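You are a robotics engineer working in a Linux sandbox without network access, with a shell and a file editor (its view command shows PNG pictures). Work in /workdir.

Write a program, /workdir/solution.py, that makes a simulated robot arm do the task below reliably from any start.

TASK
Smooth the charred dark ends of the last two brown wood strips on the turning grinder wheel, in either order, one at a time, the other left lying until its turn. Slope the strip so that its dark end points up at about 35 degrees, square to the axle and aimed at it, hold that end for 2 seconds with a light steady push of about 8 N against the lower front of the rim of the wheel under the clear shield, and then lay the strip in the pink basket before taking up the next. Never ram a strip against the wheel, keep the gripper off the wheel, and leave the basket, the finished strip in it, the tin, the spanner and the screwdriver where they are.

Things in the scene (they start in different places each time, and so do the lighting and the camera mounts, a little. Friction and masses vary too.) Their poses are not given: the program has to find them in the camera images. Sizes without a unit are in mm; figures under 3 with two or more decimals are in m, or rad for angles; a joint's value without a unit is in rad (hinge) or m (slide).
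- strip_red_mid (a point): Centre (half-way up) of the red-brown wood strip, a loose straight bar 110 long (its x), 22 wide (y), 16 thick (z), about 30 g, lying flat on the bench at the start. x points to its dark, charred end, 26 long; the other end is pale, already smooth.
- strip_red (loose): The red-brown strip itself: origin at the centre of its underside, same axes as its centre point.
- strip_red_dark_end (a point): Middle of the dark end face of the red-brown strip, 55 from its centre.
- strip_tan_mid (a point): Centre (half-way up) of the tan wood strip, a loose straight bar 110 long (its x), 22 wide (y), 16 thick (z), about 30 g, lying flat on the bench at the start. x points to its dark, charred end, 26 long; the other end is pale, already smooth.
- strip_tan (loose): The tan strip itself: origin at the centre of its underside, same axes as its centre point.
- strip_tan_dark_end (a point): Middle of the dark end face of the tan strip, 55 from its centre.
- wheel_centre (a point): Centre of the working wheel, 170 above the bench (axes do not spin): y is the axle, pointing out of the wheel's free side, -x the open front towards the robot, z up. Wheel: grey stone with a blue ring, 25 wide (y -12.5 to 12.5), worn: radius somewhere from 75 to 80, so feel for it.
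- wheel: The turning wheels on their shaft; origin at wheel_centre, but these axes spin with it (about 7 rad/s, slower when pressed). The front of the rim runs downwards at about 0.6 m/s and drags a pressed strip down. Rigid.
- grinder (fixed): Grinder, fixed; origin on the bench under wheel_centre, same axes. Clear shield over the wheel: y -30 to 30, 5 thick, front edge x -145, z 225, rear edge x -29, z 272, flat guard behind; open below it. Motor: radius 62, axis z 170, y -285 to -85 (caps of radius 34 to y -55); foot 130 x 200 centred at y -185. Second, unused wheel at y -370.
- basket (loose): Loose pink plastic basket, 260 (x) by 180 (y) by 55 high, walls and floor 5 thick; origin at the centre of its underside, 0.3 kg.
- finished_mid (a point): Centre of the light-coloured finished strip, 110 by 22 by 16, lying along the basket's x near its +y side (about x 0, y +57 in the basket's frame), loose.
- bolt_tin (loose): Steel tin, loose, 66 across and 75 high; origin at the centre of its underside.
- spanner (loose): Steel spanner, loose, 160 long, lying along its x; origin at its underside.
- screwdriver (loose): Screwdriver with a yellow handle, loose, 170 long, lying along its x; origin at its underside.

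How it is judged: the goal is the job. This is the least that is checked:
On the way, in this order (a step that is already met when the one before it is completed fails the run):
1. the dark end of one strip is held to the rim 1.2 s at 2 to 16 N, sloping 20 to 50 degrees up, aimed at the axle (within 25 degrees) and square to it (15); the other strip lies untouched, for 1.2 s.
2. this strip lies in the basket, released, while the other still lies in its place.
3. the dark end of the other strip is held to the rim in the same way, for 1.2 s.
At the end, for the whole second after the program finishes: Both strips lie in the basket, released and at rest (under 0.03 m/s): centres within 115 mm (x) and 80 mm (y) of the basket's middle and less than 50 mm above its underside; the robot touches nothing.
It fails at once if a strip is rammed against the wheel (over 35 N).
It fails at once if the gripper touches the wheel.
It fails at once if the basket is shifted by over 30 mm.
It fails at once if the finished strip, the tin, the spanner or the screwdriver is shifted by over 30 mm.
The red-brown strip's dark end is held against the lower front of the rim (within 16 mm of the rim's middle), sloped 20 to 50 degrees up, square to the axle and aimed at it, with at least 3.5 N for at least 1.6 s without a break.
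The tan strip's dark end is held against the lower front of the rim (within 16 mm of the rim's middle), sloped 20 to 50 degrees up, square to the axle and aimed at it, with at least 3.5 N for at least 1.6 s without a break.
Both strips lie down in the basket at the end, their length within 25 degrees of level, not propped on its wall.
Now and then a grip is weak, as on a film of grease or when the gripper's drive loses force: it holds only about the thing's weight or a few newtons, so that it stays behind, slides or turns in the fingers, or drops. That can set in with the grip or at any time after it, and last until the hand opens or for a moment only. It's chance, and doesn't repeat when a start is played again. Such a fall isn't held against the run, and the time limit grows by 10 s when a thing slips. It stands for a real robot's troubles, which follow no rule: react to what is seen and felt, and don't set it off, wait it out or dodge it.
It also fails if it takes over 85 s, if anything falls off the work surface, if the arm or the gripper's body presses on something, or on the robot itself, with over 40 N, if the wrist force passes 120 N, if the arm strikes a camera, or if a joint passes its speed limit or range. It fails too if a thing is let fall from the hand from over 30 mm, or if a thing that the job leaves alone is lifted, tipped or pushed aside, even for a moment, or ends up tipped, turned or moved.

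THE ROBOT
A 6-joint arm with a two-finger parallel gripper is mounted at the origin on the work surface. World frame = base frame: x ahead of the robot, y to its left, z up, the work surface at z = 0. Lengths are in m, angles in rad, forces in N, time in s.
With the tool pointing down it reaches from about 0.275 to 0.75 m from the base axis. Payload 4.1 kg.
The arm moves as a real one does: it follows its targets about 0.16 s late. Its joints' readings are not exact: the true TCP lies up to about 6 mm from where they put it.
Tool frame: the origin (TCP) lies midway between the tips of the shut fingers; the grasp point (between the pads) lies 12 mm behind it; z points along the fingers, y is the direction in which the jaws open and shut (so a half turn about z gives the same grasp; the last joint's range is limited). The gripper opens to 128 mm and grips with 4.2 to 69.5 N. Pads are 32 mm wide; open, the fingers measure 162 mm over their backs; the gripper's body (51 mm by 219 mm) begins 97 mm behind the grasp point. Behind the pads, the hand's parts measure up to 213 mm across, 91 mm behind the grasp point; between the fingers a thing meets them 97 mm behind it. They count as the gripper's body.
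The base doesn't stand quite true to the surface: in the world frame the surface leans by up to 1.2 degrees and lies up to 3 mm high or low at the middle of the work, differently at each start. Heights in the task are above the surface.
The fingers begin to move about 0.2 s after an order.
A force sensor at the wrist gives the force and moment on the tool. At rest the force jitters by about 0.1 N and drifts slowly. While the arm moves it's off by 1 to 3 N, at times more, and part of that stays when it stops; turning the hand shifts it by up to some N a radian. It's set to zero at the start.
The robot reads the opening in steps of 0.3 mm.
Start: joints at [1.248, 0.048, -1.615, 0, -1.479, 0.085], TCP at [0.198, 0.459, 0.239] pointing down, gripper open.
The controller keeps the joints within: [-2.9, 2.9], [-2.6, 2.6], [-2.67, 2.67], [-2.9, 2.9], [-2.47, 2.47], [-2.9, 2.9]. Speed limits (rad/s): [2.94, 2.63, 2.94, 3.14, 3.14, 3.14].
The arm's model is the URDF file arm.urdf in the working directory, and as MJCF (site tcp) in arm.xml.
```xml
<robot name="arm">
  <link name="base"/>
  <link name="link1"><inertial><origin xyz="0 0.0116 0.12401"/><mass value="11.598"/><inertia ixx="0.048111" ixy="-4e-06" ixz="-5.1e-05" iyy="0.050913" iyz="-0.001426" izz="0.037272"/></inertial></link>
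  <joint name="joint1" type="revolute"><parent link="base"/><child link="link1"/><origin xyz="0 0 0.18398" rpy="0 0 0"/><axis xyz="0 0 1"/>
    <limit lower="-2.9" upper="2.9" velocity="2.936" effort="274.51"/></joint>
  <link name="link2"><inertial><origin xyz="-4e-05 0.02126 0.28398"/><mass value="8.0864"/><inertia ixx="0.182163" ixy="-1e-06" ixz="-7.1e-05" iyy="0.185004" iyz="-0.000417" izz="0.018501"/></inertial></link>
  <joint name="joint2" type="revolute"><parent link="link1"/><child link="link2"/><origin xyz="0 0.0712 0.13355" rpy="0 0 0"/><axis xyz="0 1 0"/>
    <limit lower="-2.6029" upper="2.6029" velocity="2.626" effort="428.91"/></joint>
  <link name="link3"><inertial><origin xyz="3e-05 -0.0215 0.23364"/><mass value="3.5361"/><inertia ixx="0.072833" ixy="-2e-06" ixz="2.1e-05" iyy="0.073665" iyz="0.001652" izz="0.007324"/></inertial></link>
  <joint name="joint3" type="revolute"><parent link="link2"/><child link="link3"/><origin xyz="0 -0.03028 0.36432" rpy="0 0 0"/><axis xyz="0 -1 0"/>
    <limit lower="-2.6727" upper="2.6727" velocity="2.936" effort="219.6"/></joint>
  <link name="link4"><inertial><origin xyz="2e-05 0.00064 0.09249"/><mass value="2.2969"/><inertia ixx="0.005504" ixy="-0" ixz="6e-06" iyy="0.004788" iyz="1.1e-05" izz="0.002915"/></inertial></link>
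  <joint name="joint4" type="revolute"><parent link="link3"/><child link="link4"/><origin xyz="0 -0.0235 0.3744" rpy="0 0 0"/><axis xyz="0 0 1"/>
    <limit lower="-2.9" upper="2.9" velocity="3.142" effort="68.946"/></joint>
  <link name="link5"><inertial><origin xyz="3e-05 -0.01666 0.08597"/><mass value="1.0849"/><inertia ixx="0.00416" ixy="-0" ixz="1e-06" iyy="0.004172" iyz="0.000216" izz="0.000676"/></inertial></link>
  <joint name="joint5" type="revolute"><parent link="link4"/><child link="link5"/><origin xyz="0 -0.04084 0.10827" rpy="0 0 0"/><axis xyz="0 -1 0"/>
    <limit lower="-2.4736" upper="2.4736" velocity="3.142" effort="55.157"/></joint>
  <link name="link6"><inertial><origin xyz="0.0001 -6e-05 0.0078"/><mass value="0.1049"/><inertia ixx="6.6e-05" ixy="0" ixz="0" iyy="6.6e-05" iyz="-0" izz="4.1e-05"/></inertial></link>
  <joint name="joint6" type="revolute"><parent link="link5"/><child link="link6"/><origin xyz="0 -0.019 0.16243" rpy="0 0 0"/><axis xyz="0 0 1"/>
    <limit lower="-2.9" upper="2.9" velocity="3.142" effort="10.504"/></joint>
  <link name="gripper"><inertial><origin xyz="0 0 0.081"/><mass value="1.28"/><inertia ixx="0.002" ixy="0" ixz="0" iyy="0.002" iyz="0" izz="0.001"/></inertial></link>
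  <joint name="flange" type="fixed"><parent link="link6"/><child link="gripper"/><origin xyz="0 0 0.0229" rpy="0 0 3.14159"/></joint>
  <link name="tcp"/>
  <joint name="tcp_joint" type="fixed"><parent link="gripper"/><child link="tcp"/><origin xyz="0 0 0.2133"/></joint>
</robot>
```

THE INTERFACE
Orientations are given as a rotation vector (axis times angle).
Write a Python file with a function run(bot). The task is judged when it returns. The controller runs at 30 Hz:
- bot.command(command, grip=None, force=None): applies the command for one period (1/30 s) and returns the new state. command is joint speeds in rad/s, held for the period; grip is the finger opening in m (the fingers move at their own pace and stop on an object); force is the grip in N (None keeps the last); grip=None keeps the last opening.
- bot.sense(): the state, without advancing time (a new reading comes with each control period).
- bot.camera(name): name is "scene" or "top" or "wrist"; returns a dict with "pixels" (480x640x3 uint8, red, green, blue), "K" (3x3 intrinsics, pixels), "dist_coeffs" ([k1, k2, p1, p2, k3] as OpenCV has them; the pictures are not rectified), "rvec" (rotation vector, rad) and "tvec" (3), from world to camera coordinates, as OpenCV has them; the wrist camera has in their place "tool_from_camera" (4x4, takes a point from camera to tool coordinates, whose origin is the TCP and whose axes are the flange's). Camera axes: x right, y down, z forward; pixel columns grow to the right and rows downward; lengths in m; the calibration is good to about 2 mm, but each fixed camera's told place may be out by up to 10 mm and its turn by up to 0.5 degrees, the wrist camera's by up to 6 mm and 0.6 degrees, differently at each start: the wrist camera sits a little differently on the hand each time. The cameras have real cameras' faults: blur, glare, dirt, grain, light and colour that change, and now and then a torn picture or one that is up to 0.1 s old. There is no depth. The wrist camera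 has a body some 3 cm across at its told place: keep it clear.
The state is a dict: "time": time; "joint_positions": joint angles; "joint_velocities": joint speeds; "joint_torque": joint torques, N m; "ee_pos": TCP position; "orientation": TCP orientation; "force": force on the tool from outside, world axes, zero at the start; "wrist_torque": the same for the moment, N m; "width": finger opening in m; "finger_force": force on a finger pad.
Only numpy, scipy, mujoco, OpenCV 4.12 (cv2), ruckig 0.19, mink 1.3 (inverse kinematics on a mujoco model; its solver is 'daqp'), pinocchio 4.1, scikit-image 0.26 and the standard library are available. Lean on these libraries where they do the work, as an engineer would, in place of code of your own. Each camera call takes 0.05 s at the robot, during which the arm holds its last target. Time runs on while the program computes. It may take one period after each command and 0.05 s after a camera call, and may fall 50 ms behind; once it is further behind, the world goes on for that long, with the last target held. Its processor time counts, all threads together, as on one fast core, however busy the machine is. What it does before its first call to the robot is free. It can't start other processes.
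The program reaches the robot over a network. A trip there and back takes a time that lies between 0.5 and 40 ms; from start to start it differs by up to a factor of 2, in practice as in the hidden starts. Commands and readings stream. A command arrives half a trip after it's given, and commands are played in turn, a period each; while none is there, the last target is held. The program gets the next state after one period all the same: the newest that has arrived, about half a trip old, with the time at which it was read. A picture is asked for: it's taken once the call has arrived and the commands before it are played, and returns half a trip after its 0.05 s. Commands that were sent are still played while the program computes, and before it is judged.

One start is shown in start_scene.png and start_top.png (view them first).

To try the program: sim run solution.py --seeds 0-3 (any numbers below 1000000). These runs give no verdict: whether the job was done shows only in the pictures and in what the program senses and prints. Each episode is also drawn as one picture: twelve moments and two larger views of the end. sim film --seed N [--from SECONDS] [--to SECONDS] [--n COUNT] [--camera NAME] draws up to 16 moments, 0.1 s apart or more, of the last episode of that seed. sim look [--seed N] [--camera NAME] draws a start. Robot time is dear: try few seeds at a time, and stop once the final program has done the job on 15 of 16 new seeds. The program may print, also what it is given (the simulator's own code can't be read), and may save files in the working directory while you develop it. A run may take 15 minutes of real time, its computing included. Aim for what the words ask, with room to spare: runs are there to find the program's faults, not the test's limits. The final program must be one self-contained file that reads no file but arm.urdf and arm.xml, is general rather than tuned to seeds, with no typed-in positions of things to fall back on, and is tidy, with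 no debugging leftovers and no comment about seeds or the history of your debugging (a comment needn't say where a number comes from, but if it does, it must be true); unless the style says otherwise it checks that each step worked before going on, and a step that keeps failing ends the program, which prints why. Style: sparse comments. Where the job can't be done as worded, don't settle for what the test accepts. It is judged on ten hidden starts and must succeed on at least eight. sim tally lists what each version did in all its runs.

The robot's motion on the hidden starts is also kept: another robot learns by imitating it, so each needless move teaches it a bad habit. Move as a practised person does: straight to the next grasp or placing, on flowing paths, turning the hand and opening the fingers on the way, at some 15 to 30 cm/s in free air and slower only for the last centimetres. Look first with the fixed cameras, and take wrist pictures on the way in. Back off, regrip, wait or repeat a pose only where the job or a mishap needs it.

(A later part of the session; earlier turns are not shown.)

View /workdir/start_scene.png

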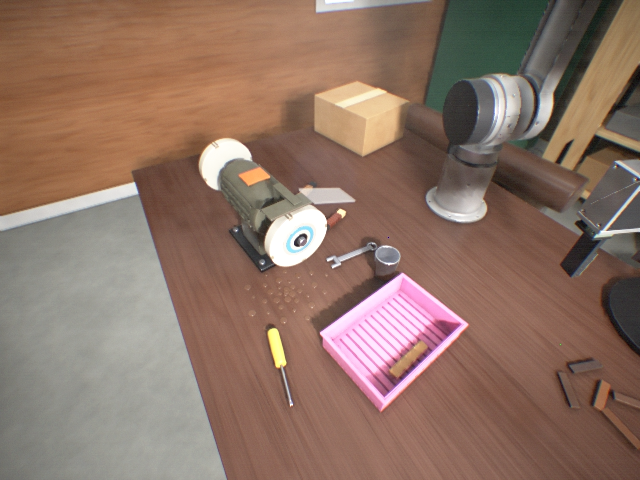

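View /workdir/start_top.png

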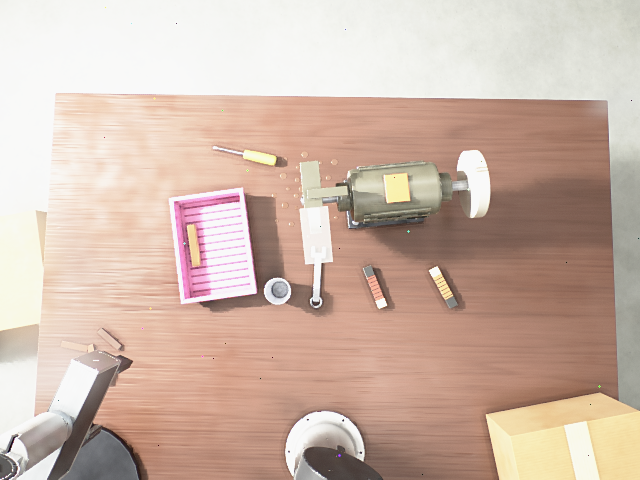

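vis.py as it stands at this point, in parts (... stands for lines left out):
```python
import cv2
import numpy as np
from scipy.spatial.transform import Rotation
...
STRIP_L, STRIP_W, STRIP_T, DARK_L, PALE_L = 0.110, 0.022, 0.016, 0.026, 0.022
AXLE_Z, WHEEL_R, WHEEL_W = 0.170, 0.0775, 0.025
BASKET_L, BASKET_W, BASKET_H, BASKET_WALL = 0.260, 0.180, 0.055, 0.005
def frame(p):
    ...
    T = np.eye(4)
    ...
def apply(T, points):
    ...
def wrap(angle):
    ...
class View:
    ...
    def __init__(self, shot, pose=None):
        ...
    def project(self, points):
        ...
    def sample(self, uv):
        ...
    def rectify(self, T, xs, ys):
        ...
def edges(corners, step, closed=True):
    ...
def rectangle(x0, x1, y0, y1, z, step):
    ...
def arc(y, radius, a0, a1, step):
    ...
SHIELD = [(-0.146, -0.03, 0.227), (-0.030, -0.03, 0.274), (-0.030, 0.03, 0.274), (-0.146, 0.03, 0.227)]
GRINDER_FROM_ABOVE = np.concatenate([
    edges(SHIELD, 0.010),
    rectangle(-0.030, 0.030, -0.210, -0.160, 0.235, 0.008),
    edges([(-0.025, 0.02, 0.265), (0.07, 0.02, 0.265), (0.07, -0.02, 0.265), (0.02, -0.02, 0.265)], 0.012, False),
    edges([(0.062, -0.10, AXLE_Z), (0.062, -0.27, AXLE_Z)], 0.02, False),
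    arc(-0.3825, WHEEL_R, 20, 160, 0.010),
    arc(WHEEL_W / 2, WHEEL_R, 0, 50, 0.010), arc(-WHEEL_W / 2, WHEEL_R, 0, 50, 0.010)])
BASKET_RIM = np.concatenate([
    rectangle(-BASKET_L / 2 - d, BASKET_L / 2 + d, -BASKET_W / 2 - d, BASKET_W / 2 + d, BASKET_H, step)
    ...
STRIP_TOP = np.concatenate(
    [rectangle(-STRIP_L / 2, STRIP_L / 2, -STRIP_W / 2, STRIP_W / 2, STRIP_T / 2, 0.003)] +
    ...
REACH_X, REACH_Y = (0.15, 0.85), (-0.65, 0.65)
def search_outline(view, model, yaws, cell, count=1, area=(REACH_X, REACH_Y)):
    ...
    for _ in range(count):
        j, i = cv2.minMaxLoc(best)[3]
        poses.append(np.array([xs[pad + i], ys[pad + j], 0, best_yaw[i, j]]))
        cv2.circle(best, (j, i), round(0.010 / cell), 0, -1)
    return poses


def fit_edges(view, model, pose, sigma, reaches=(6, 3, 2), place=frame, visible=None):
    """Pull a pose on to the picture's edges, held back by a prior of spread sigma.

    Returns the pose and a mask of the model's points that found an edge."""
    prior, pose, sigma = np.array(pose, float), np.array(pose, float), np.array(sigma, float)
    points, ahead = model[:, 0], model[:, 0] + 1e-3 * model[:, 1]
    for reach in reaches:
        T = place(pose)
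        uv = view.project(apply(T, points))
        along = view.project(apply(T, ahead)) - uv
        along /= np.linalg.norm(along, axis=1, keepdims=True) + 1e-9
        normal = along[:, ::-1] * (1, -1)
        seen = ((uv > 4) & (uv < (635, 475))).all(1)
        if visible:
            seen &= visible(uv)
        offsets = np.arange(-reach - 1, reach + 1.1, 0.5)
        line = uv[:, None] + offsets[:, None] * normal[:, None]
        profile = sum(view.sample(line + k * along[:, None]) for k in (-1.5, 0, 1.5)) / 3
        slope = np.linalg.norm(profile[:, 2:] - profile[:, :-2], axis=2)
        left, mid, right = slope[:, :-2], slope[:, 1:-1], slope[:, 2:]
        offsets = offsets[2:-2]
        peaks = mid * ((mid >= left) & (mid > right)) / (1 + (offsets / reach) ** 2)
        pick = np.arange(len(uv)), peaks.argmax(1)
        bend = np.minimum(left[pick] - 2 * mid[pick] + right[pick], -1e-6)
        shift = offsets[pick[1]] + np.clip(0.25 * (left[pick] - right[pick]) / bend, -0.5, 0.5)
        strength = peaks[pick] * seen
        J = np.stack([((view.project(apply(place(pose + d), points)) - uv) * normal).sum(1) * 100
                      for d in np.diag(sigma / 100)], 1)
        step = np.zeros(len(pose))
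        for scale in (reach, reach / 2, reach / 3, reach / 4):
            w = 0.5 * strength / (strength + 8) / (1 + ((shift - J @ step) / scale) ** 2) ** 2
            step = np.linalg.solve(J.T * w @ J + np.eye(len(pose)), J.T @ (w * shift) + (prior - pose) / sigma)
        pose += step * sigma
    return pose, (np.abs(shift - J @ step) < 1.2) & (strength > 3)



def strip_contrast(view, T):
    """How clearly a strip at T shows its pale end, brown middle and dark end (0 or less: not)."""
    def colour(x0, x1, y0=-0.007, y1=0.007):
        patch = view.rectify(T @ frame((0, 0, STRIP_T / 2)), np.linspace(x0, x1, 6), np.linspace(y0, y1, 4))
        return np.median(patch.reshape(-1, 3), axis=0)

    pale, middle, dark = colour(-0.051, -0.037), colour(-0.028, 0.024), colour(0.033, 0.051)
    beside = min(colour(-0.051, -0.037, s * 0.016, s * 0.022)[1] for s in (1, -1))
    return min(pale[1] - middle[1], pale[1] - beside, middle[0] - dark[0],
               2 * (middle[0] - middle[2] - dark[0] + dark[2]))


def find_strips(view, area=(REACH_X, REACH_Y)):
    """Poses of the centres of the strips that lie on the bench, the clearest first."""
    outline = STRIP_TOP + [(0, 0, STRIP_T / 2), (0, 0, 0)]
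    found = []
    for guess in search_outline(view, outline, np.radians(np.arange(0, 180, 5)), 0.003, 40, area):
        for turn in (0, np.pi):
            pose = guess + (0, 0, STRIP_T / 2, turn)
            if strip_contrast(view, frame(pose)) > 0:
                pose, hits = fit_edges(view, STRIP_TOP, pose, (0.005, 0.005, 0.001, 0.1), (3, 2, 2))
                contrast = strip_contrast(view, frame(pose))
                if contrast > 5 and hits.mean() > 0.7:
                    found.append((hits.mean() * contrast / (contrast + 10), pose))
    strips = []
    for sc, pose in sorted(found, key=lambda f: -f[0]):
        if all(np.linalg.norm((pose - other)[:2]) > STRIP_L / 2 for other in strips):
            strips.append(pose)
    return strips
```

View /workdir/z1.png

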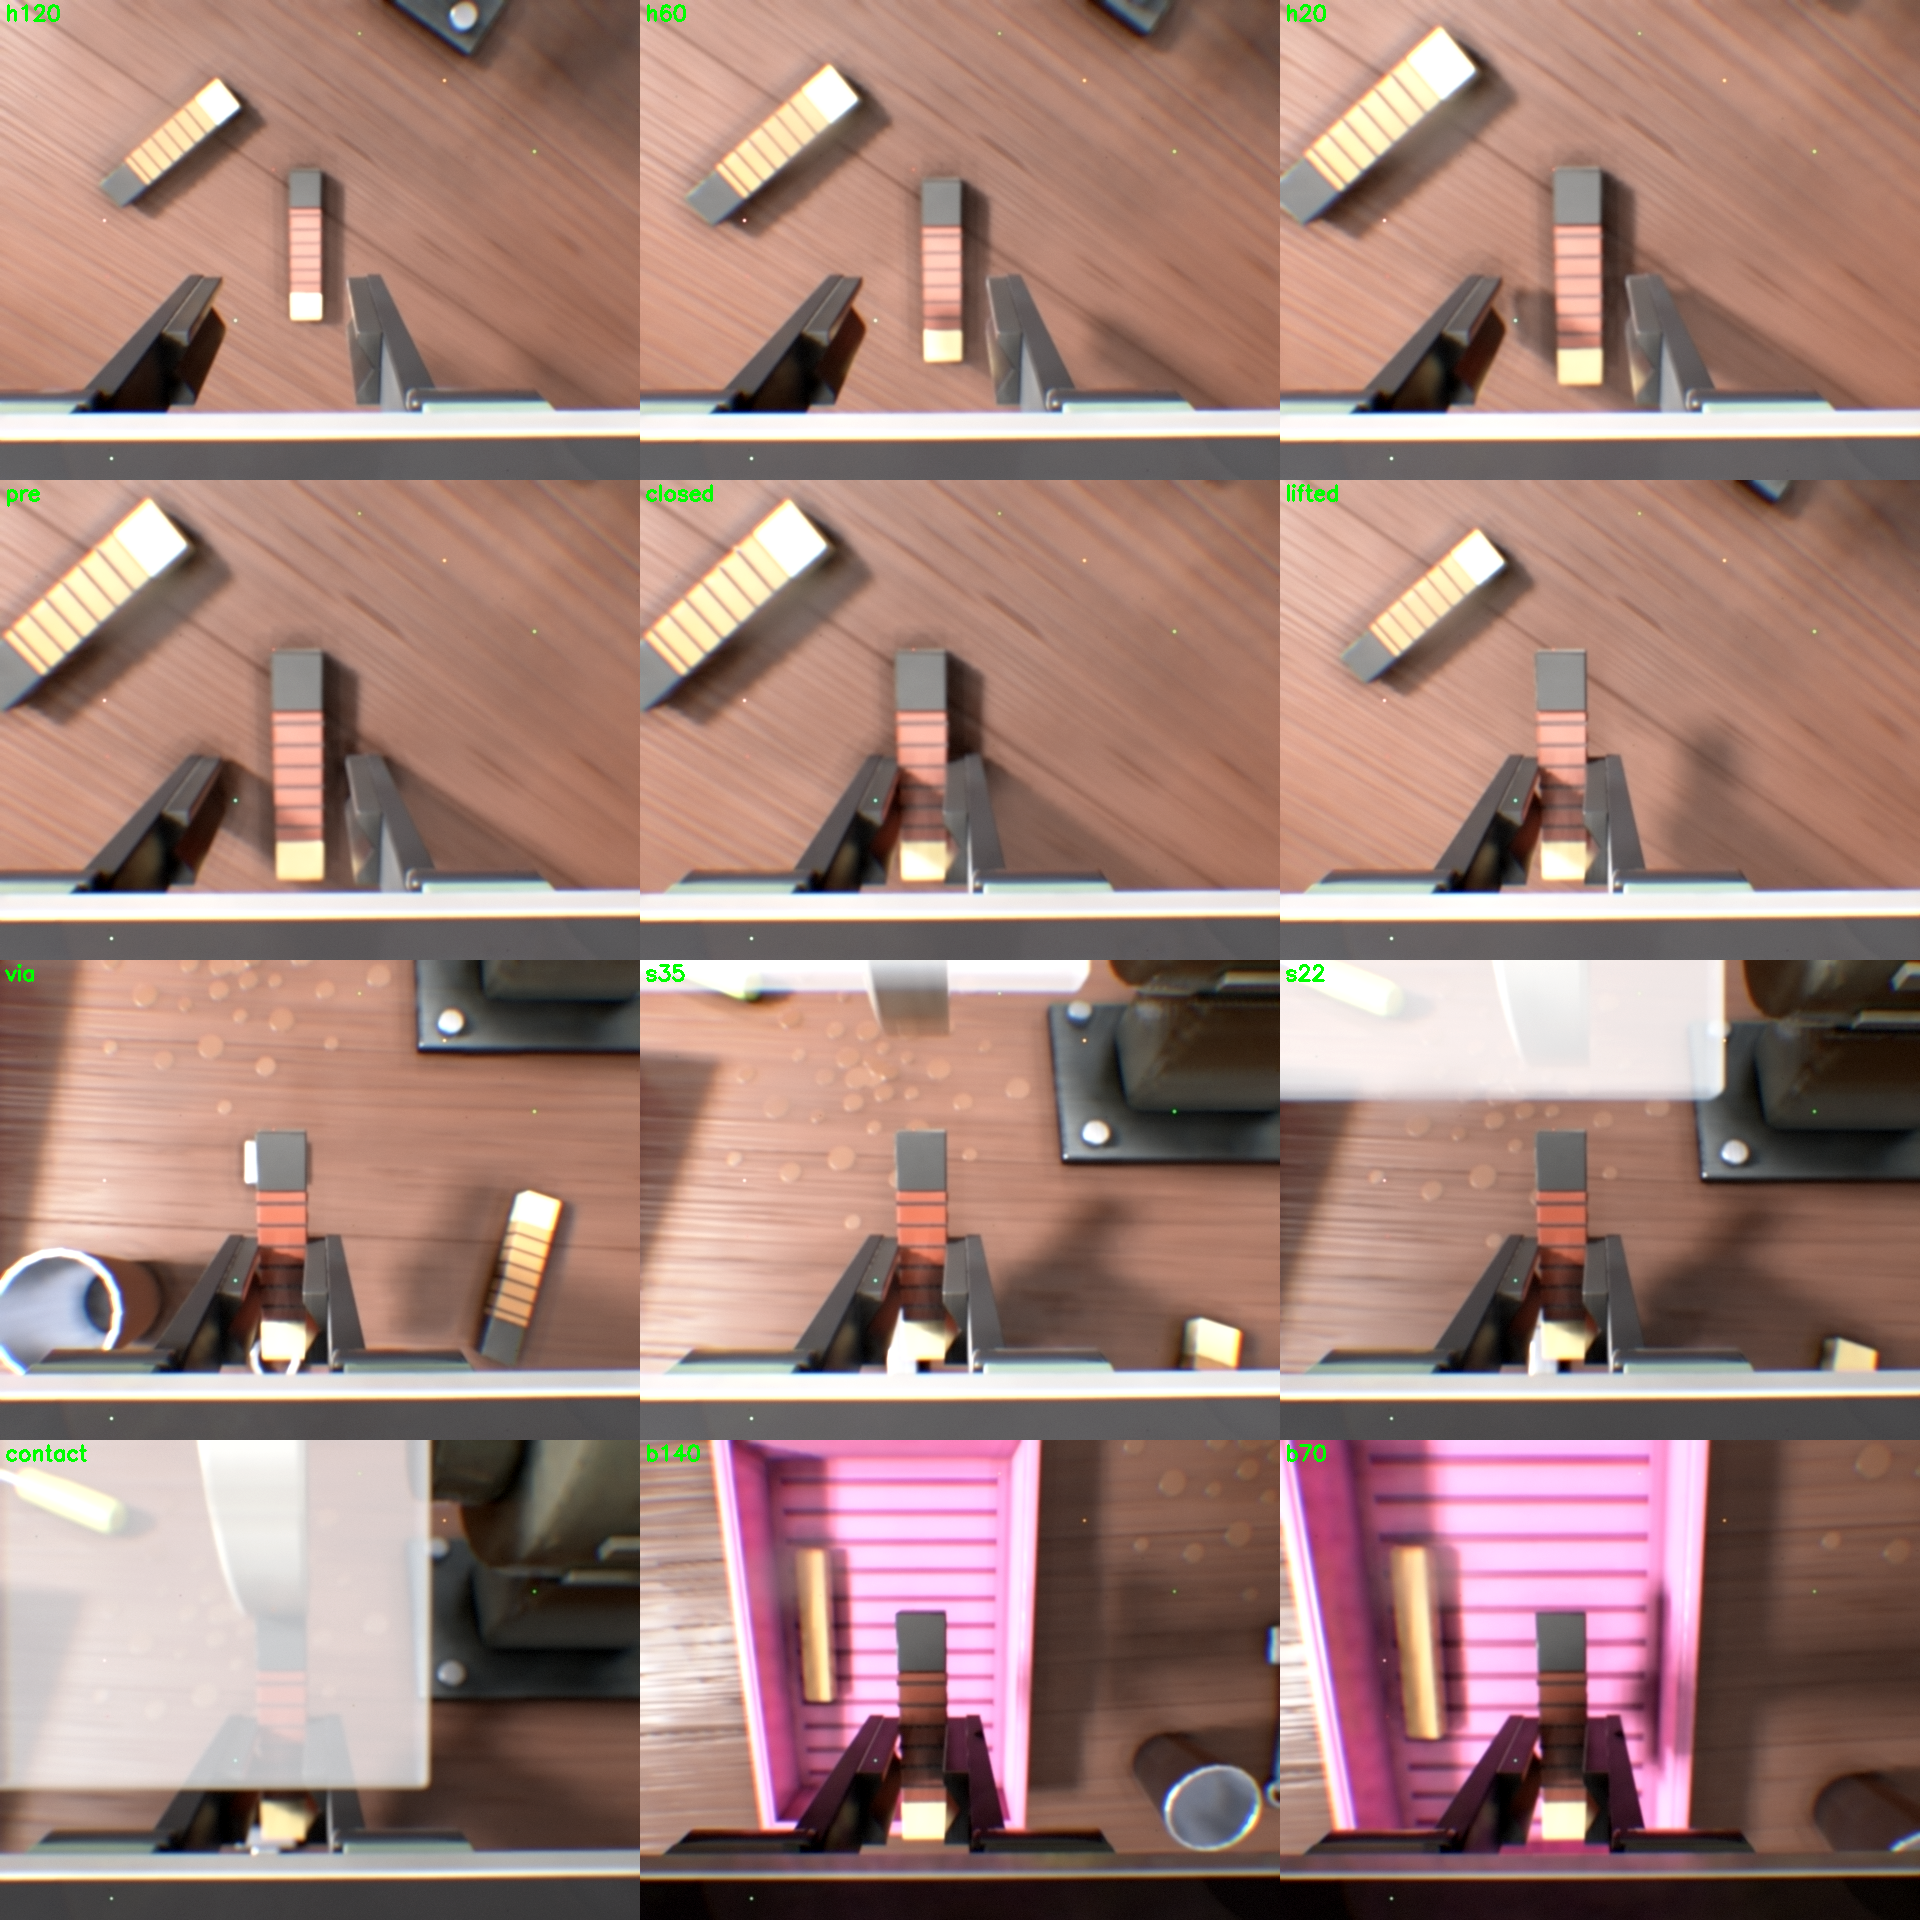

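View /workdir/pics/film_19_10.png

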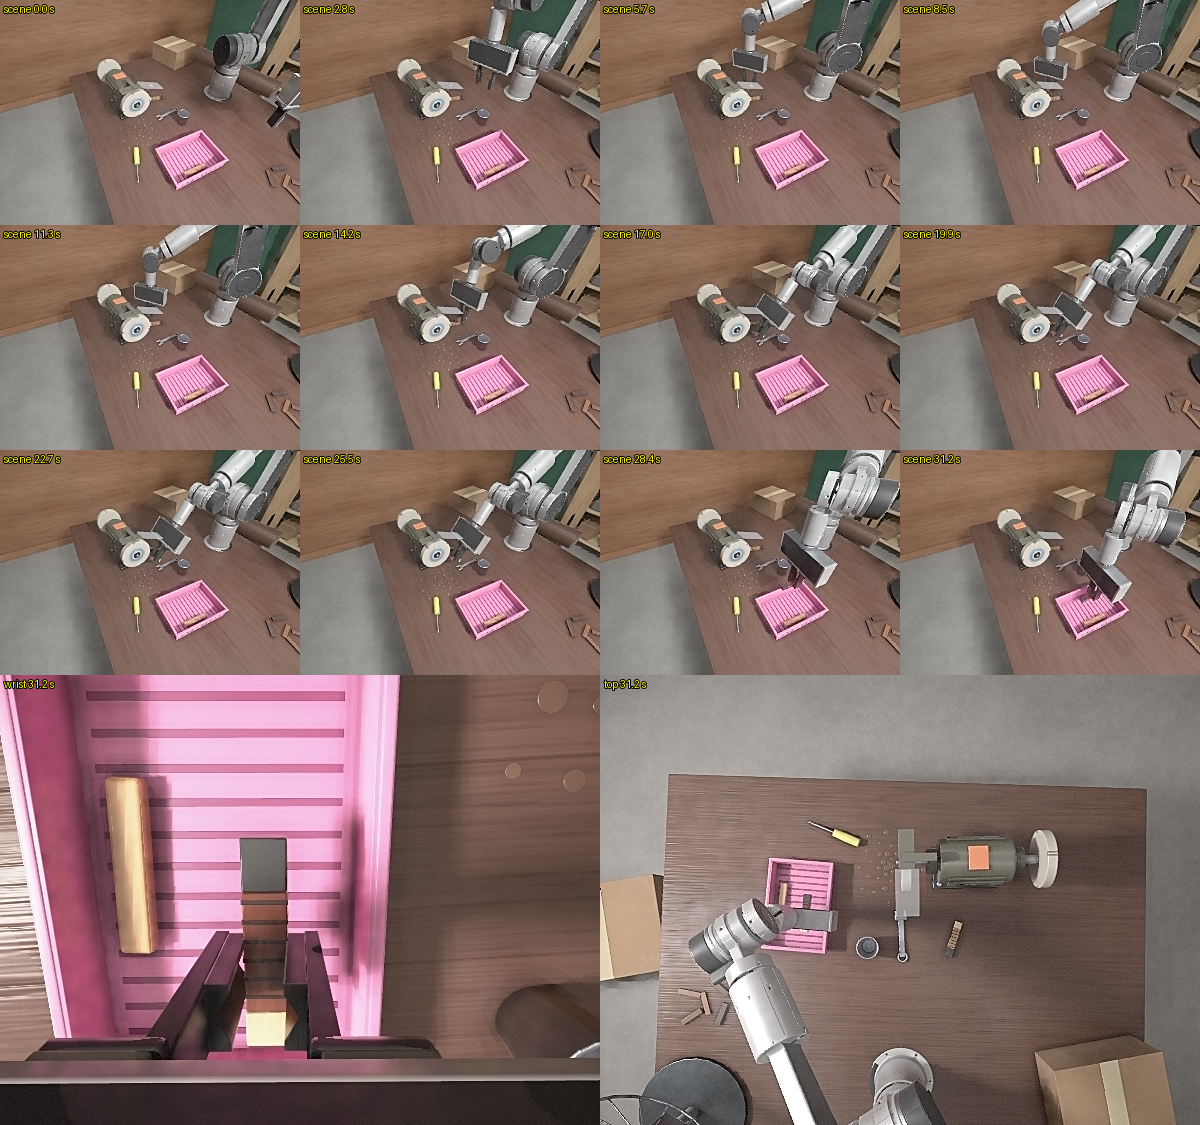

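```bash
cd /workdir; cat > a2.py <<'E'
import pickle
from vis import *
np.set_printoptions(linewidth=200,suppress=True,precision=4)
D=[pickle.load(open(f'data/s{i}.pkl','rb')) for i in range(16)]
log,pics,top,g,b,st=pickle.load(open('data/ex10.pkl','rb'))
rows=[]
for sh,w in [(D[0]['wrist'],.1286),(D[7]['wrist'],.1286),(D[13]['wrist'],.1286),(pics[1][1],.06)]:
    v=View(sh,np.array(sh['tool_from_camera']))
    f=3.5;x0,y0=70,255
    im=cv2.resize((255*(sh['pixels'][y0:450,x0:590,::-1]/255)**.7).astype(np.uint8),None,fx=f,fy=f,interpolation=cv2.INTER_CUBIC)
    for s in(1,-1):
        for p in [(.016,s*w/2,0),(-.016,s*w/2,0),(.016,s*w/2,-.024),(.016,s*w/2,-.048),(.016,s*(w/2+.017),0),(.0255,s*.03,-.109)]:
            q=v.project(np.array([p]))[0]; cv2.circle(im,tuple(((q-(x0,y0)+.5)*f).astype(int)),3,(0,255,0),-1)
    rows.append(im)
cv2.imwrite('z1.png',np.vstack(rows[1:]))
# strip fits
ts=[l['time'] for l in log]
for t,sh,s,t0 in pics[1:10]:
    T=np.eye(4);T[:3,:3]=Rotation.from_rotvec(s['orientation']).as_matrix();T[:3,3]=s['ee_pos']
    v=View(sh,T@sh['tool_from_camera'])
    p,ok=fit_edges(v,STRIP_TOP,st,(.01,.01,.01,.1),(16,8,4,2))
    print(t,p,ok.mean().round(2),s['ee_pos'],np.interp(np.array([t0,s['time']-.05]),ts+[],[l['ee_pos'][2] for l in log]))
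E
python a2.py
```

View /workdir/z1.png

```text
h120 [ 0.428  -0.269   0.0104  0.6107] 0.9 [ 0.4295 -0.2635  0.1218] [0.1218 0.1217]
moving [ 0.4283 -0.2683  0.0084  0.6104] 0.87 [ 0.4305 -0.2646  0.1133] [0.1195 0.1162]
moving [ 0.4293 -0.2688  0.0089  0.6122] 0.88 [ 0.4297 -0.2643  0.098 ] [0.1023 0.1002]
moving [ 0.4293 -0.2687  0.009   0.6065] 0.84 [ 0.4298 -0.2644  0.0832] [0.0881 0.0857]
moving [ 0.4292 -0.2688  0.0083  0.607 ] 0.85 [ 0.4298 -0.2644  0.0682] [0.0729 0.0707]
h60 [ 0.4283 -0.269   0.0096  0.6123] 0.88 [ 0.4292 -0.264   0.0608] [0.0608 0.0608]
h20 [ 0.4291 -0.2687  0.0101  0.6124] 0.85 [ 0.4212 -0.2699  0.0211] [0.0209 0.021 ]
pre [ 0.4291 -0.2686  0.0101  0.6101] 0.8 [ 0.4207 -0.2696  0.0075] [0.0073 0.0074]
closed [ 0.4254 -0.2627  0.0109  0.598 ] 0.7 [ 0.421  -0.2698  0.0079] [0.0079 0.0079]
```

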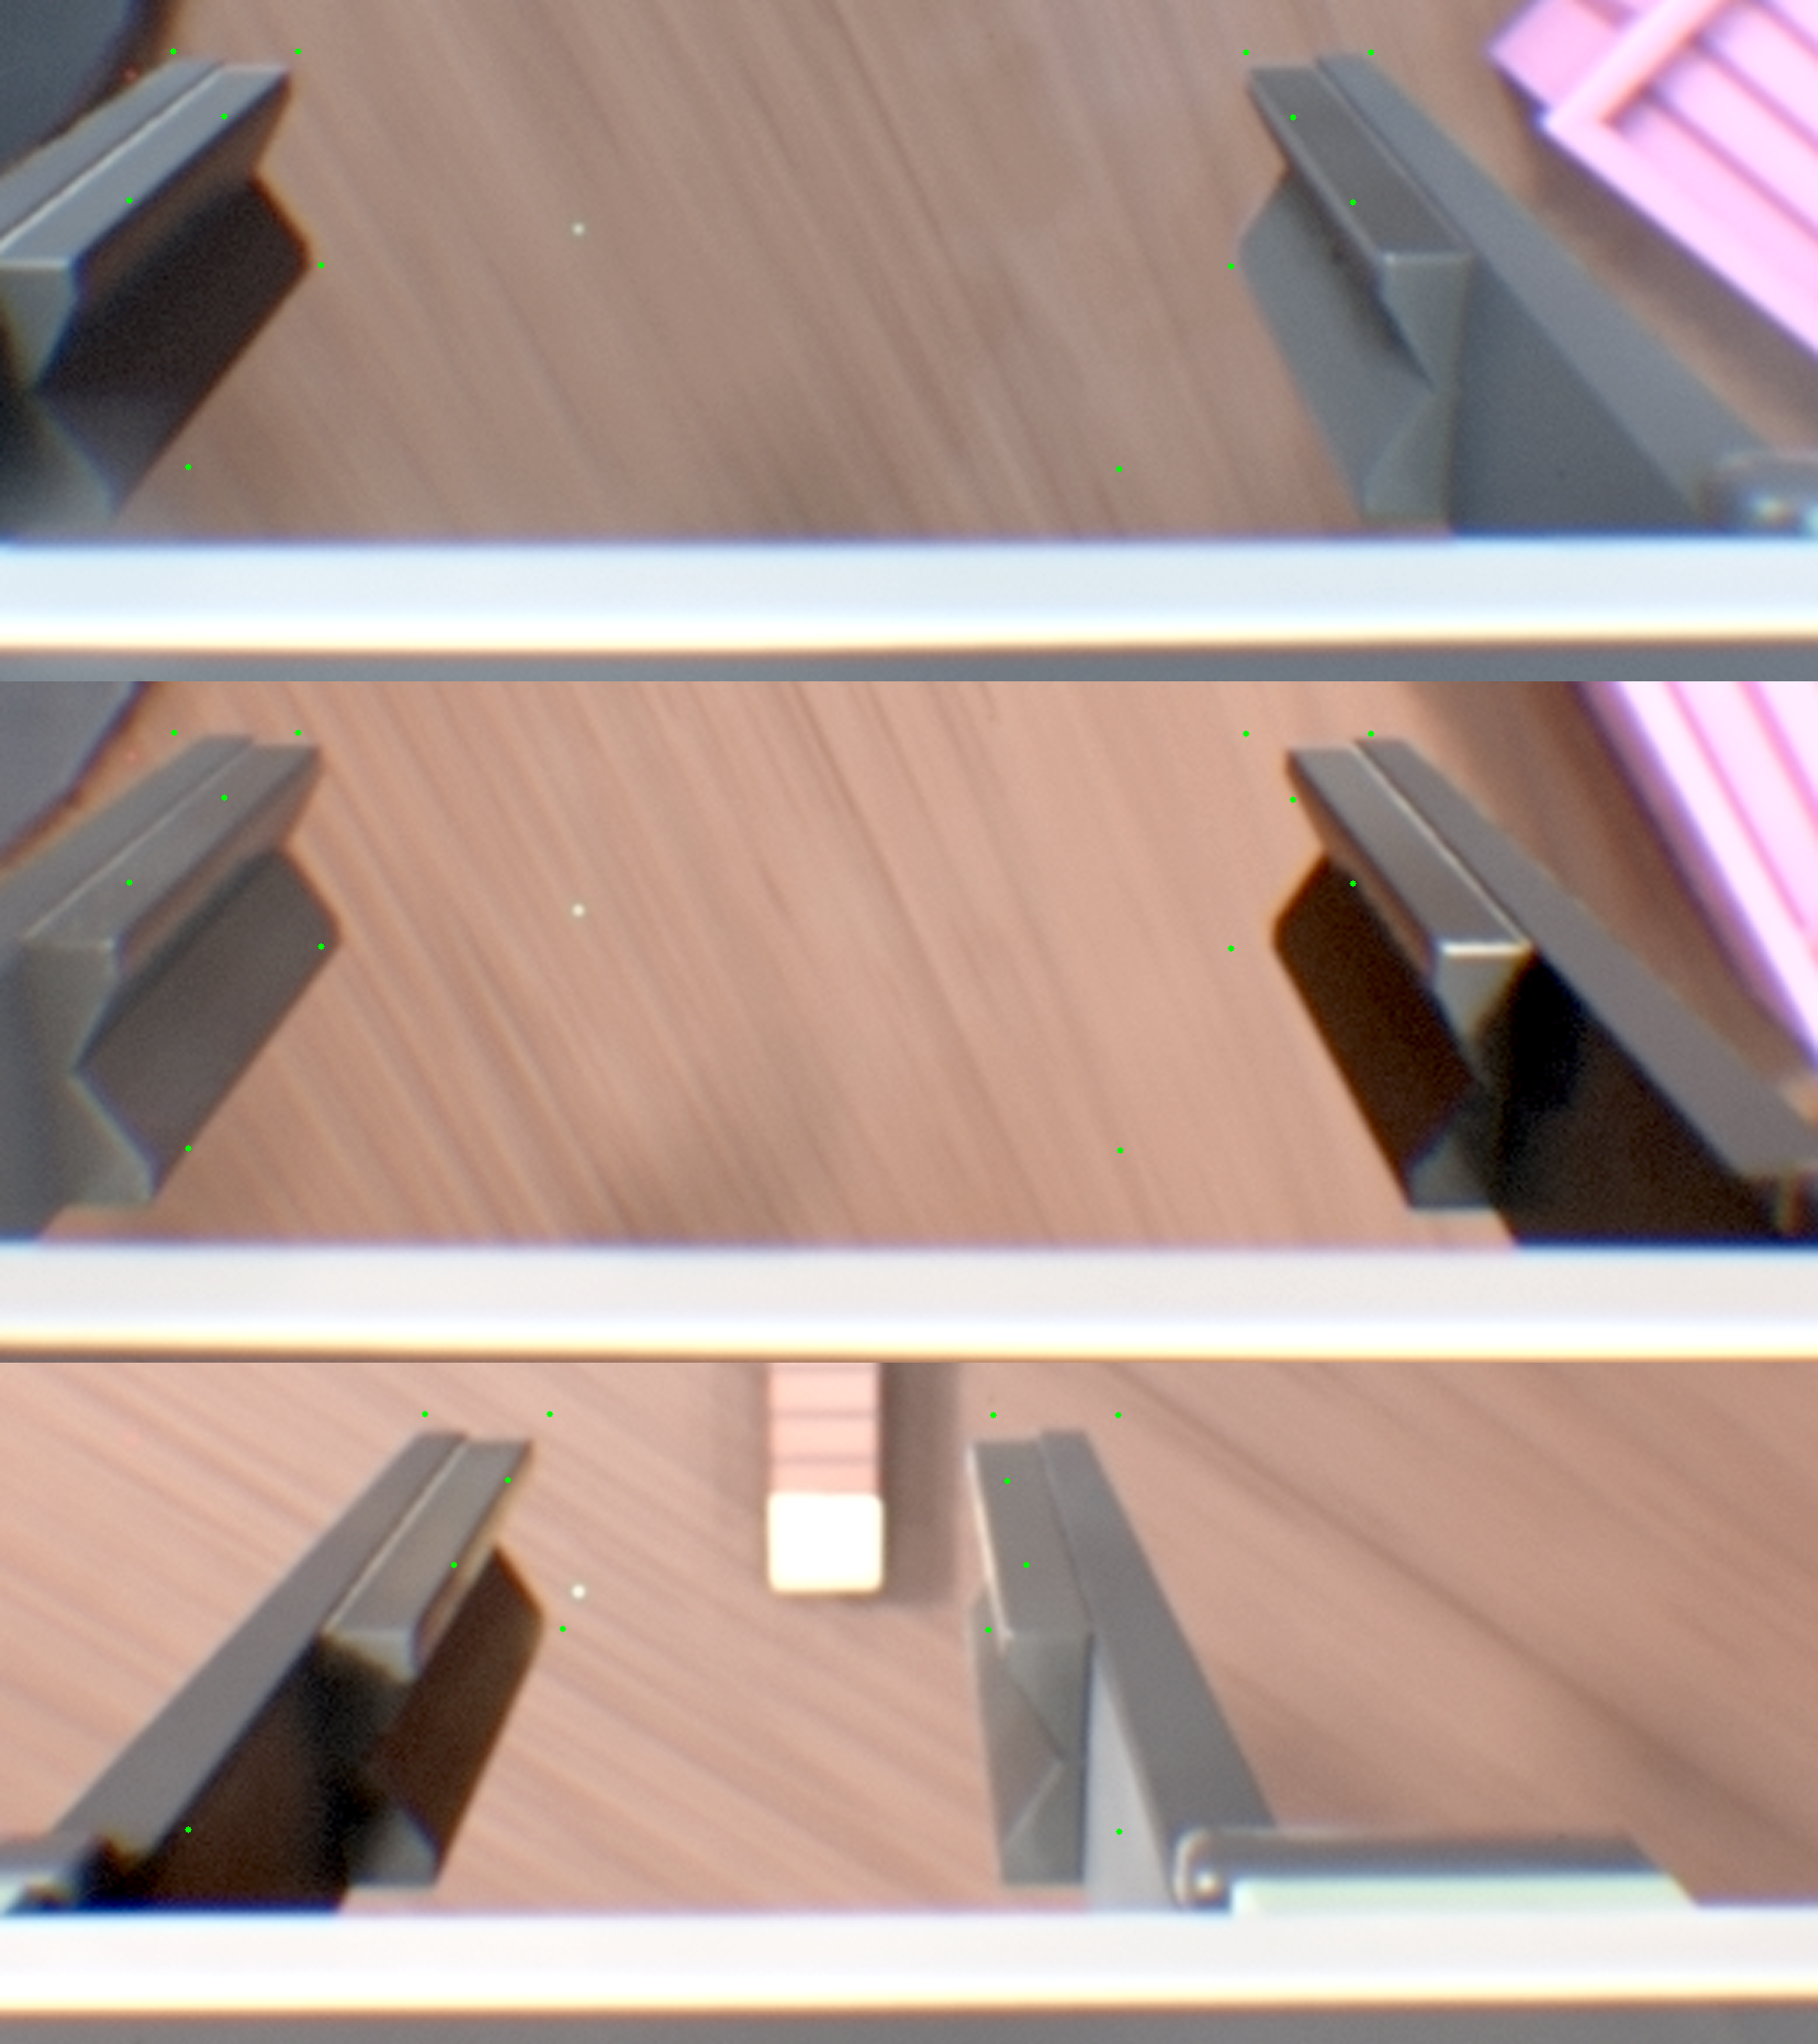

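```bash
cd /workdir; python - <<'E'
s=open('vis.py').read()
a=s.index('def fit_edges'); b=s.index('def strip_contrast')
s=s[:a]+'''def fit_edges(view, model, pose, sigma, slide=0, reaches=(4, 3, 2), place=frame, visible=None):
    """Pull a pose on to the picture's edges, held back by a prior of spread sigma.

    The model is first slid as a whole, by up to `slide` pixels. Returns the pose and,
    for the model's points in sight, whether each lies on an edge."""
    prior, pose, sigma = np.array(pose, float), np.array(pose, float), np.array(sigma, float)
    points, ahead = model[:, 0], model[:, 0] + 1e-3 * model[:, 1]
    for stage, reach in enumerate((slide, *reaches)):
        if not reach:
            continue
        T = place(pose)
        uv = view.project(apply(T, points))
        along = view.project(apply(T, ahead)) - uv
        along /= np.linalg.norm(along, axis=1, keepdims=True) + 1e-9
        normal = along[:, ::-1] * (1, -1)
        seen = ((uv > 4) & (uv < (635, 475))).all(1)
        if visible:
            seen &= visible(uv)
        offsets = np.arange(-reach - 1, reach + 1.1, 0.5)
        line = uv[:, None] + offsets[:, None] * normal[:, None]
        profile = sum(view.sample(line + k * along[:, None]) for k in (-1.5, 0, 1.5)) / 3
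        slope = np.linalg.norm(profile[:, 2:] - profile[:, :-2], axis=2) * seen[:, None]
        left, mid, right = slope[:, :-2], slope[:, 1:-1], slope[:, 2:]
        offsets, rows = offsets[2:-2], np.arange(len(uv))
        if stage == 0:
            moves = np.mgrid[-reach:reach + 1:1.5, -reach:reach + 1:1.5].reshape(2, -1).T
            shifts = moves[np.hypot(*moves.T) <= reach] @ normal.T
            votes = (mid / (mid + 15))[rows, np.round(2 * (shifts + reach)).astype(int)]
            shift, strength = shifts[votes.sum(1).argmax()], 2.0 * seen
        else:
            peaks = mid * ((mid >= left) & (mid > right)) / (1 + (offsets / reach) ** 2)
            pick = rows, peaks.argmax(1)
            bend = np.minimum(left[pick] - 2 * mid[pick] + right[pick], -1e-6)
            shift = offsets[pick[1]] + np.clip(0.25 * (left[pick] - right[pick]) / bend, -0.5, 0.5)
            strength = peaks[pick]
        J = np.stack([((view.project(apply(place(pose + d), points)) - uv) * normal).sum(1) * 100
                      for d in np.diag(sigma / 100)], 1)
        step = np.zeros(len(pose))
        for scale in reach * np.array([2, 1, 0.7, 0.5]):
            w = 0.5 * strength / (strength + 8) / (1 + ((shift - J @ step) / scale) ** 2) ** 2
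            step = np.linalg.solve(J.T * w @ J + np.eye(len(pose)), J.T @ (w * shift) + (prior - pose) / sigma)
        pose += step * sigma
    fit_edges.last=(uv+shift[:,None]*normal,normal,strength,seen)
    return pose, ((np.abs(shift - J @ step) < 1.2) & (strength > 2))[seen]


'''+s[b:]
s=s.replace("(0.005, 0.005, 0.001, 0.1), (3, 2, 2))","(0.005, 0.005, 0.001, 0.1), 0, (3, 2, 2))")
open('vis.py','w').write(s)
E
cat > a3.py <<'E'
import pickle
from vis import *
from scipy.optimize import least_squares
np.set_printoptions(linewidth=200,suppress=True,precision=4)
D=[pickle.load(open(f'data/s{i}.pkl','rb')) for i in range(16)]
log,pics,top,g,b,st=pickle.load(open('data/ex10.pkl','rb'))
def seg(a,b,n):
    a,b=np.array(a),np.array(b); return np.array([(a+(b-a)*(i+1)/(n+1),(b-a)/np.linalg.norm(b-a)) for i in range(n)])
def model(w,t):
    xf,xr,yo,yo2,gx,gy,bx=t
    o=[]
    for s in(1,-1):
        P=lambda x,y,z:(x,s*(w/2+y),z)
        o+=[seg(P(xf,0,0),P(xf,.009,0),6),seg(P(xf,0,0),P(.003,.0,0),0)[:0].reshape(0,2,3),
            seg(P(xr,0,0),P(xr,0,-.06),20),seg(P(.017,yo,0),P(.017,yo2,-.07),16),seg(P(gx,0,0),P(0,gy,0),6)]
    o.append(seg((bx,-.02,-.109),(bx,.05,-.109),20))
    return np.concatenate(o)
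t=np.array([.0145,-.0155,.0155,.0165,-.012,.008,.022])
data=[(i,d['wrist'],d['s']['width']) for i,d in enumerate(D)]+[(10,pics[k][1],.06) for k in(1,6)]
M=np.array(D[0]['wrist']['tool_from_camera']);C=frame(M[:3,3])
place=lambda p:C@frame(p)@np.linalg.inv(C)
sig=np.array([.003]*3+[.005]*3)
for it in range(3):
    obs=[];P=np.zeros((16,6))
    for i,sh,w in data:
        v=View(sh,M);m=model(w,t)
        p,ok=fit_edges(v,m[:-20],np.zeros(6),sig,20,(5,3),place)
        p,ok=fit_edges(v,m,p,sig,0,(8,4,3,2),place)
        if it==2:print(i,p,ok.mean().round(2))
        P[i]=p;obs.append((i,v,w,fit_edges.last))
    def res(x):
        t=x[:7];P=x[7:].reshape(16,6)
        return np.concatenate([((v.project(apply(place(P[i]),model(w,t)[:,0]))-l[0])*l[1]).sum(1)*(l[2]/(l[2]+8)) for i,v,w,l in obs]+[(P/sig).ravel()*.5])
    r=least_squares(res,np.r_[t,P.ravel()],loss='cauchy',f_scale=.6,x_scale=.001,max_nfev=8);t=r.x[:7];P=r.x[7:].reshape(16,6);print(t,P.mean(0),P.std(0),np.median(abs(r.fun)))
Mc=np.linalg.inv(place(P[10]))@M
for tg,sh,s,t0 in [pics[k] for k in(1,6,7,8)]:
    T=np.eye(4);T[:3,:3]=Rotation.from_rotvec(s['orientation']).as_matrix();T[:3,3]=s['ee_pos']
    v=View(sh,T@Mc)
    p,ok=fit_edges(v,STRIP_TOP,st,(.01,.01,.01,.1),30,(6,4,2))
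    print(tg,p,ok.mean().round(2))
rows=[]
for k in(1,6,9,16):
    i,v,w,l=obs[k];sh=data[k][1];f=3;x0,y0=50,255
    im=cv2.resize((255*(sh['pixels'][y0:450,x0:590,::-1]/255)**.7).astype(np.uint8),None,fx=f,fy=f,interpolation=cv2.INTER_CUBIC)
    for q in v.project(apply(place(P[i]),model(w,t)[:,0])):cv2.circle(im,tuple(((q-(x0,y0)+.5)*f).astype(int)),2,(0,255,0),-1)
    rows.append(im)
cv2.imwrite('z1.png',np.vstack(rows[:1]+rows[2:]))
E
python a3.py
```

View /workdir/z1.png

```text
[ 0.0146 -0.0145  0.0146  0.0166 -0.0116  0.0066  0.022 ] [-0.0003  0.0012 -0.0022  0.0001 -0.0003  0.0009] [0.0023 0.0021 0.0021 0.0032 0.0029 0.0033] 0.16842371456594882
[ 0.015  -0.014   0.0149  0.0172 -0.0105  0.0057  0.0224] [-0.0012  0.0013 -0.003  -0.0001 -0.0027  0.0016] [0.0025 0.0023 0.0026 0.0031 0.0038 0.0038] 0.15007970466022924
0 [-0.0028  0.0032 -0.0043 -0.005   0.0004  0.0046] 0.97
1 [-0.0029 -0.0022 -0.0034 -0.0021 -0.0043  0.0051] 0.98
2 [-0.0048  0.002  -0.0017  0.0047 -0.0031 -0.0037] 0.99
3 [ 0.      0.0017 -0.0047 -0.001  -0.0022  0.0031] 0.97
4 [ 0.0014  0.001   0.003  -0.0063  0.0013  0.0018] 0.98
5 [ 0.0041  0.003   0.0006  0.0038 -0.002   0.0004] 0.95
6 [-0.0005  0.0037 -0.007  -0.0014 -0.0035  0.0035] 0.97
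7 [ 0.0002 -0.0005 -0.0034 -0.0046  0.0021  0.0003] 0.96
8 [-0.0016 -0.001  -0.0036  0.0059 -0.0014 -0.0045] 1.0
9 [-0.0012  0.0037 -0.0046 -0.0001 -0.0092 -0.0002] 0.99
10 [-0.0041 -0.0019  0.0006 -0.0021 -0.0044  0.0054] 1.0
11 [-0.0049  0.0026 -0.0005  0.002  -0.0018 -0.0056] 0.97
12 [ 0.0017  0.0004 -0.0064 -0.0026 -0.0037  0.0016] 0.93
13 [-0.0014  0.0041 -0.0057  0.0016 -0.01   -0.0028] 0.99
14 [-0.0034  0.0032 -0.0037  0.0002 -0.0061  0.0039] 0.99
15 [ 0.0012 -0.0035 -0.0054  0.0011  0.0028  0.0049] 0.98
10 [-0.0038 -0.0018 -0.     -0.001  -0.0045  0.0044] 0.97
10 [-0.004  -0.0011  0.0002  0.0027 -0.0046  0.0074] 0.84
[ 0.015  -0.0139  0.015   0.0171 -0.0106  0.0058  0.0218] [-0.0009  0.0015 -0.0024  0.0004 -0.0003  0.0026] [0.0026 0.0024 0.0027 0.0035 0.0045 0.0044] 0.14538559700765785
h120 [ 0.4325 -0.2703  0.0116  0.6107] 0.9
h60 [ 0.4328 -0.2696  0.0116  0.6116] 0.88
h20 [ 0.4334 -0.2691  0.0115  0.6118] 0.86
pre [ 0.433  -0.2692  0.0111  0.6107] 0.86
```

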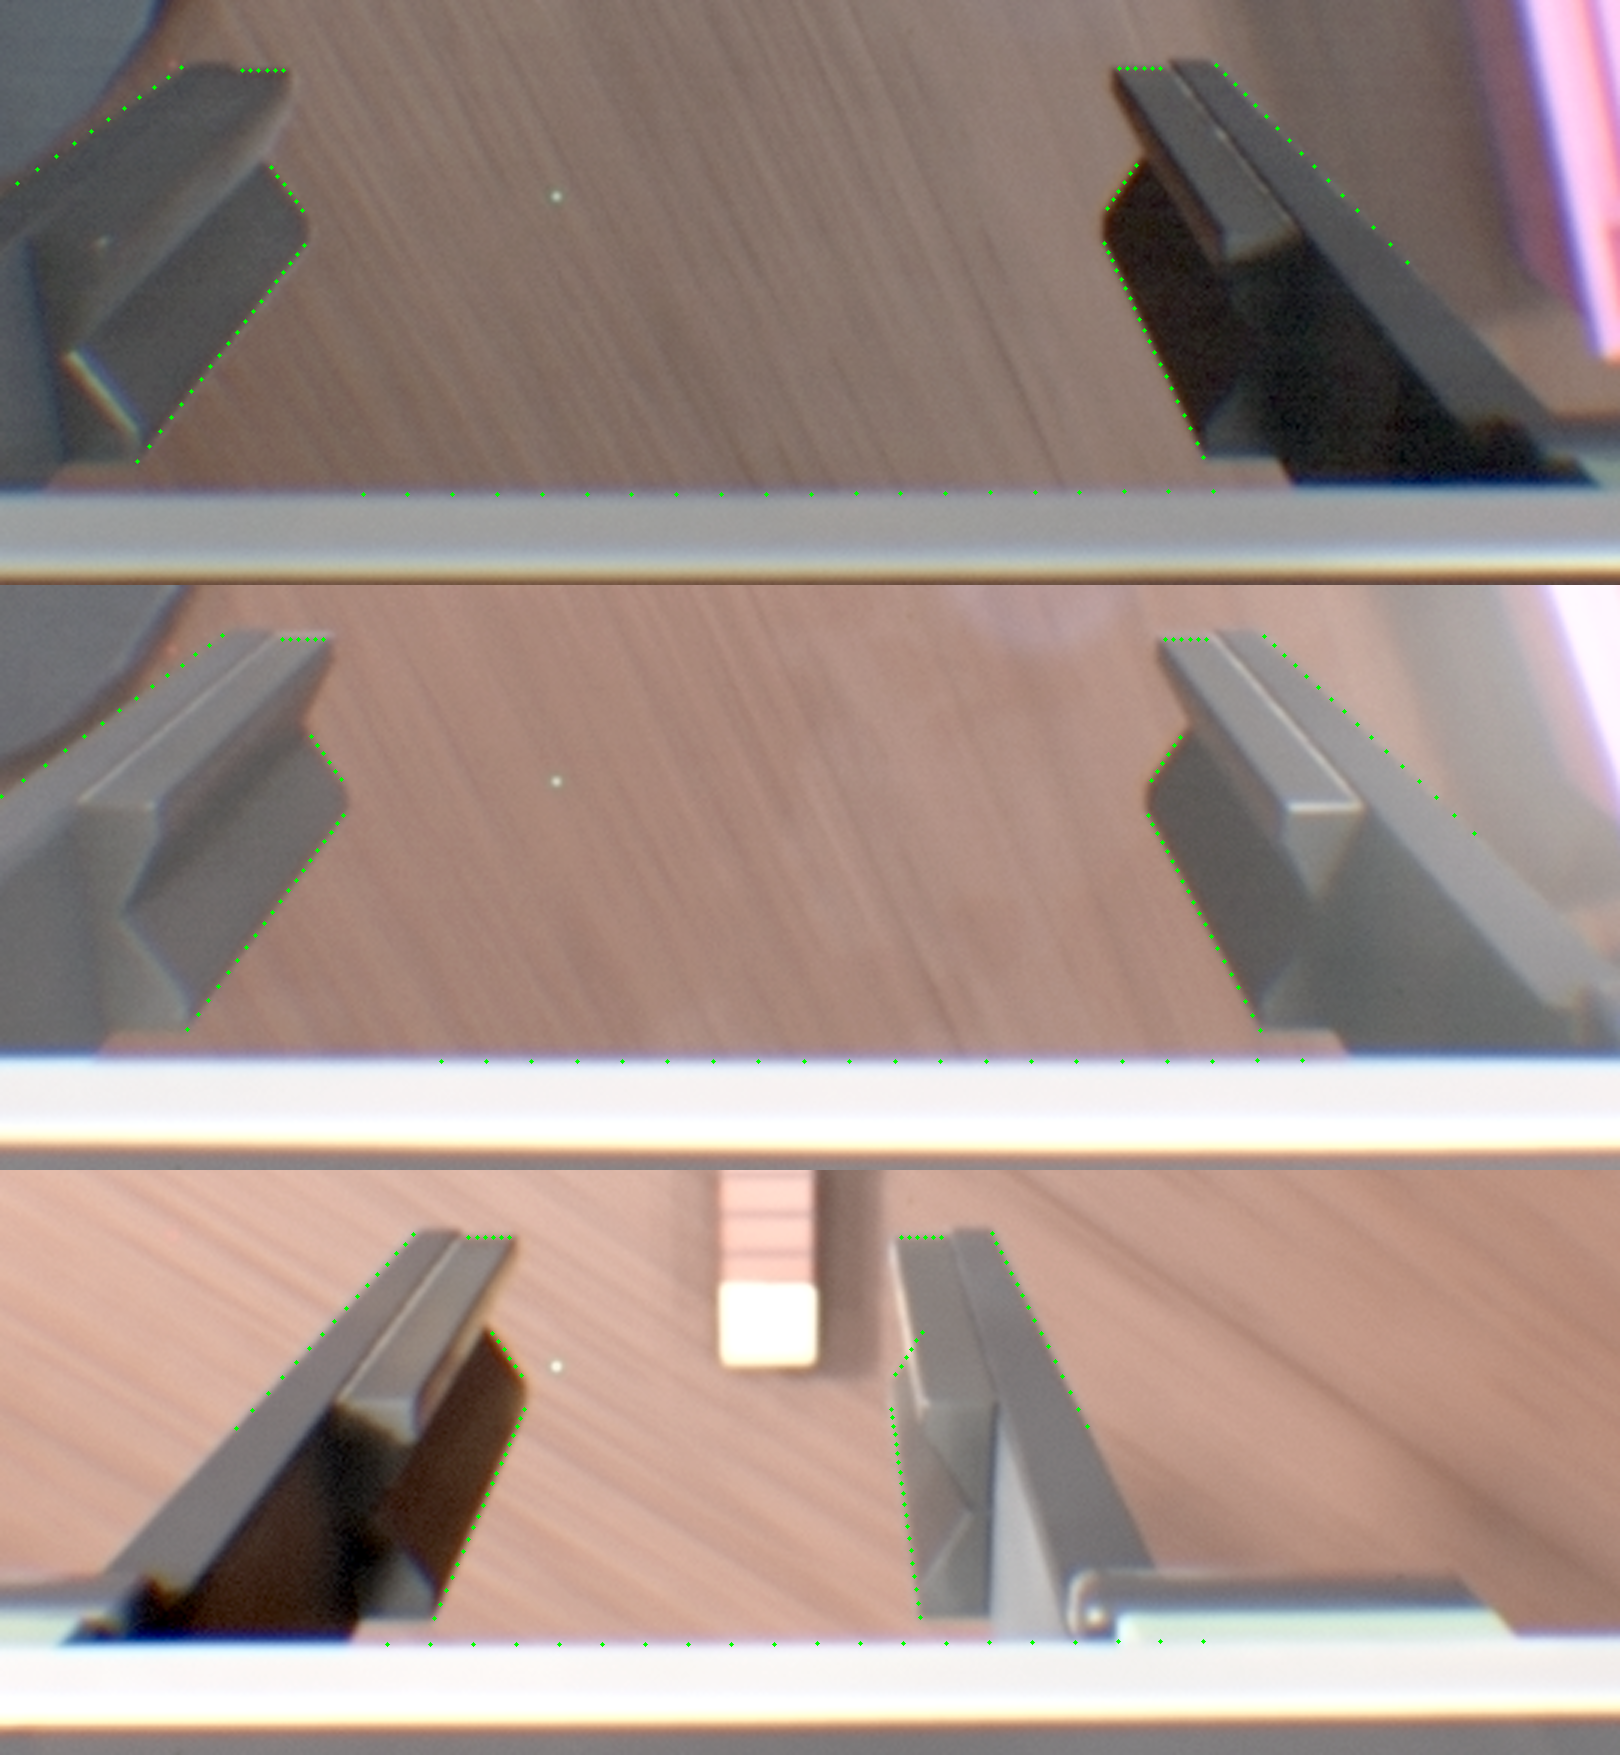

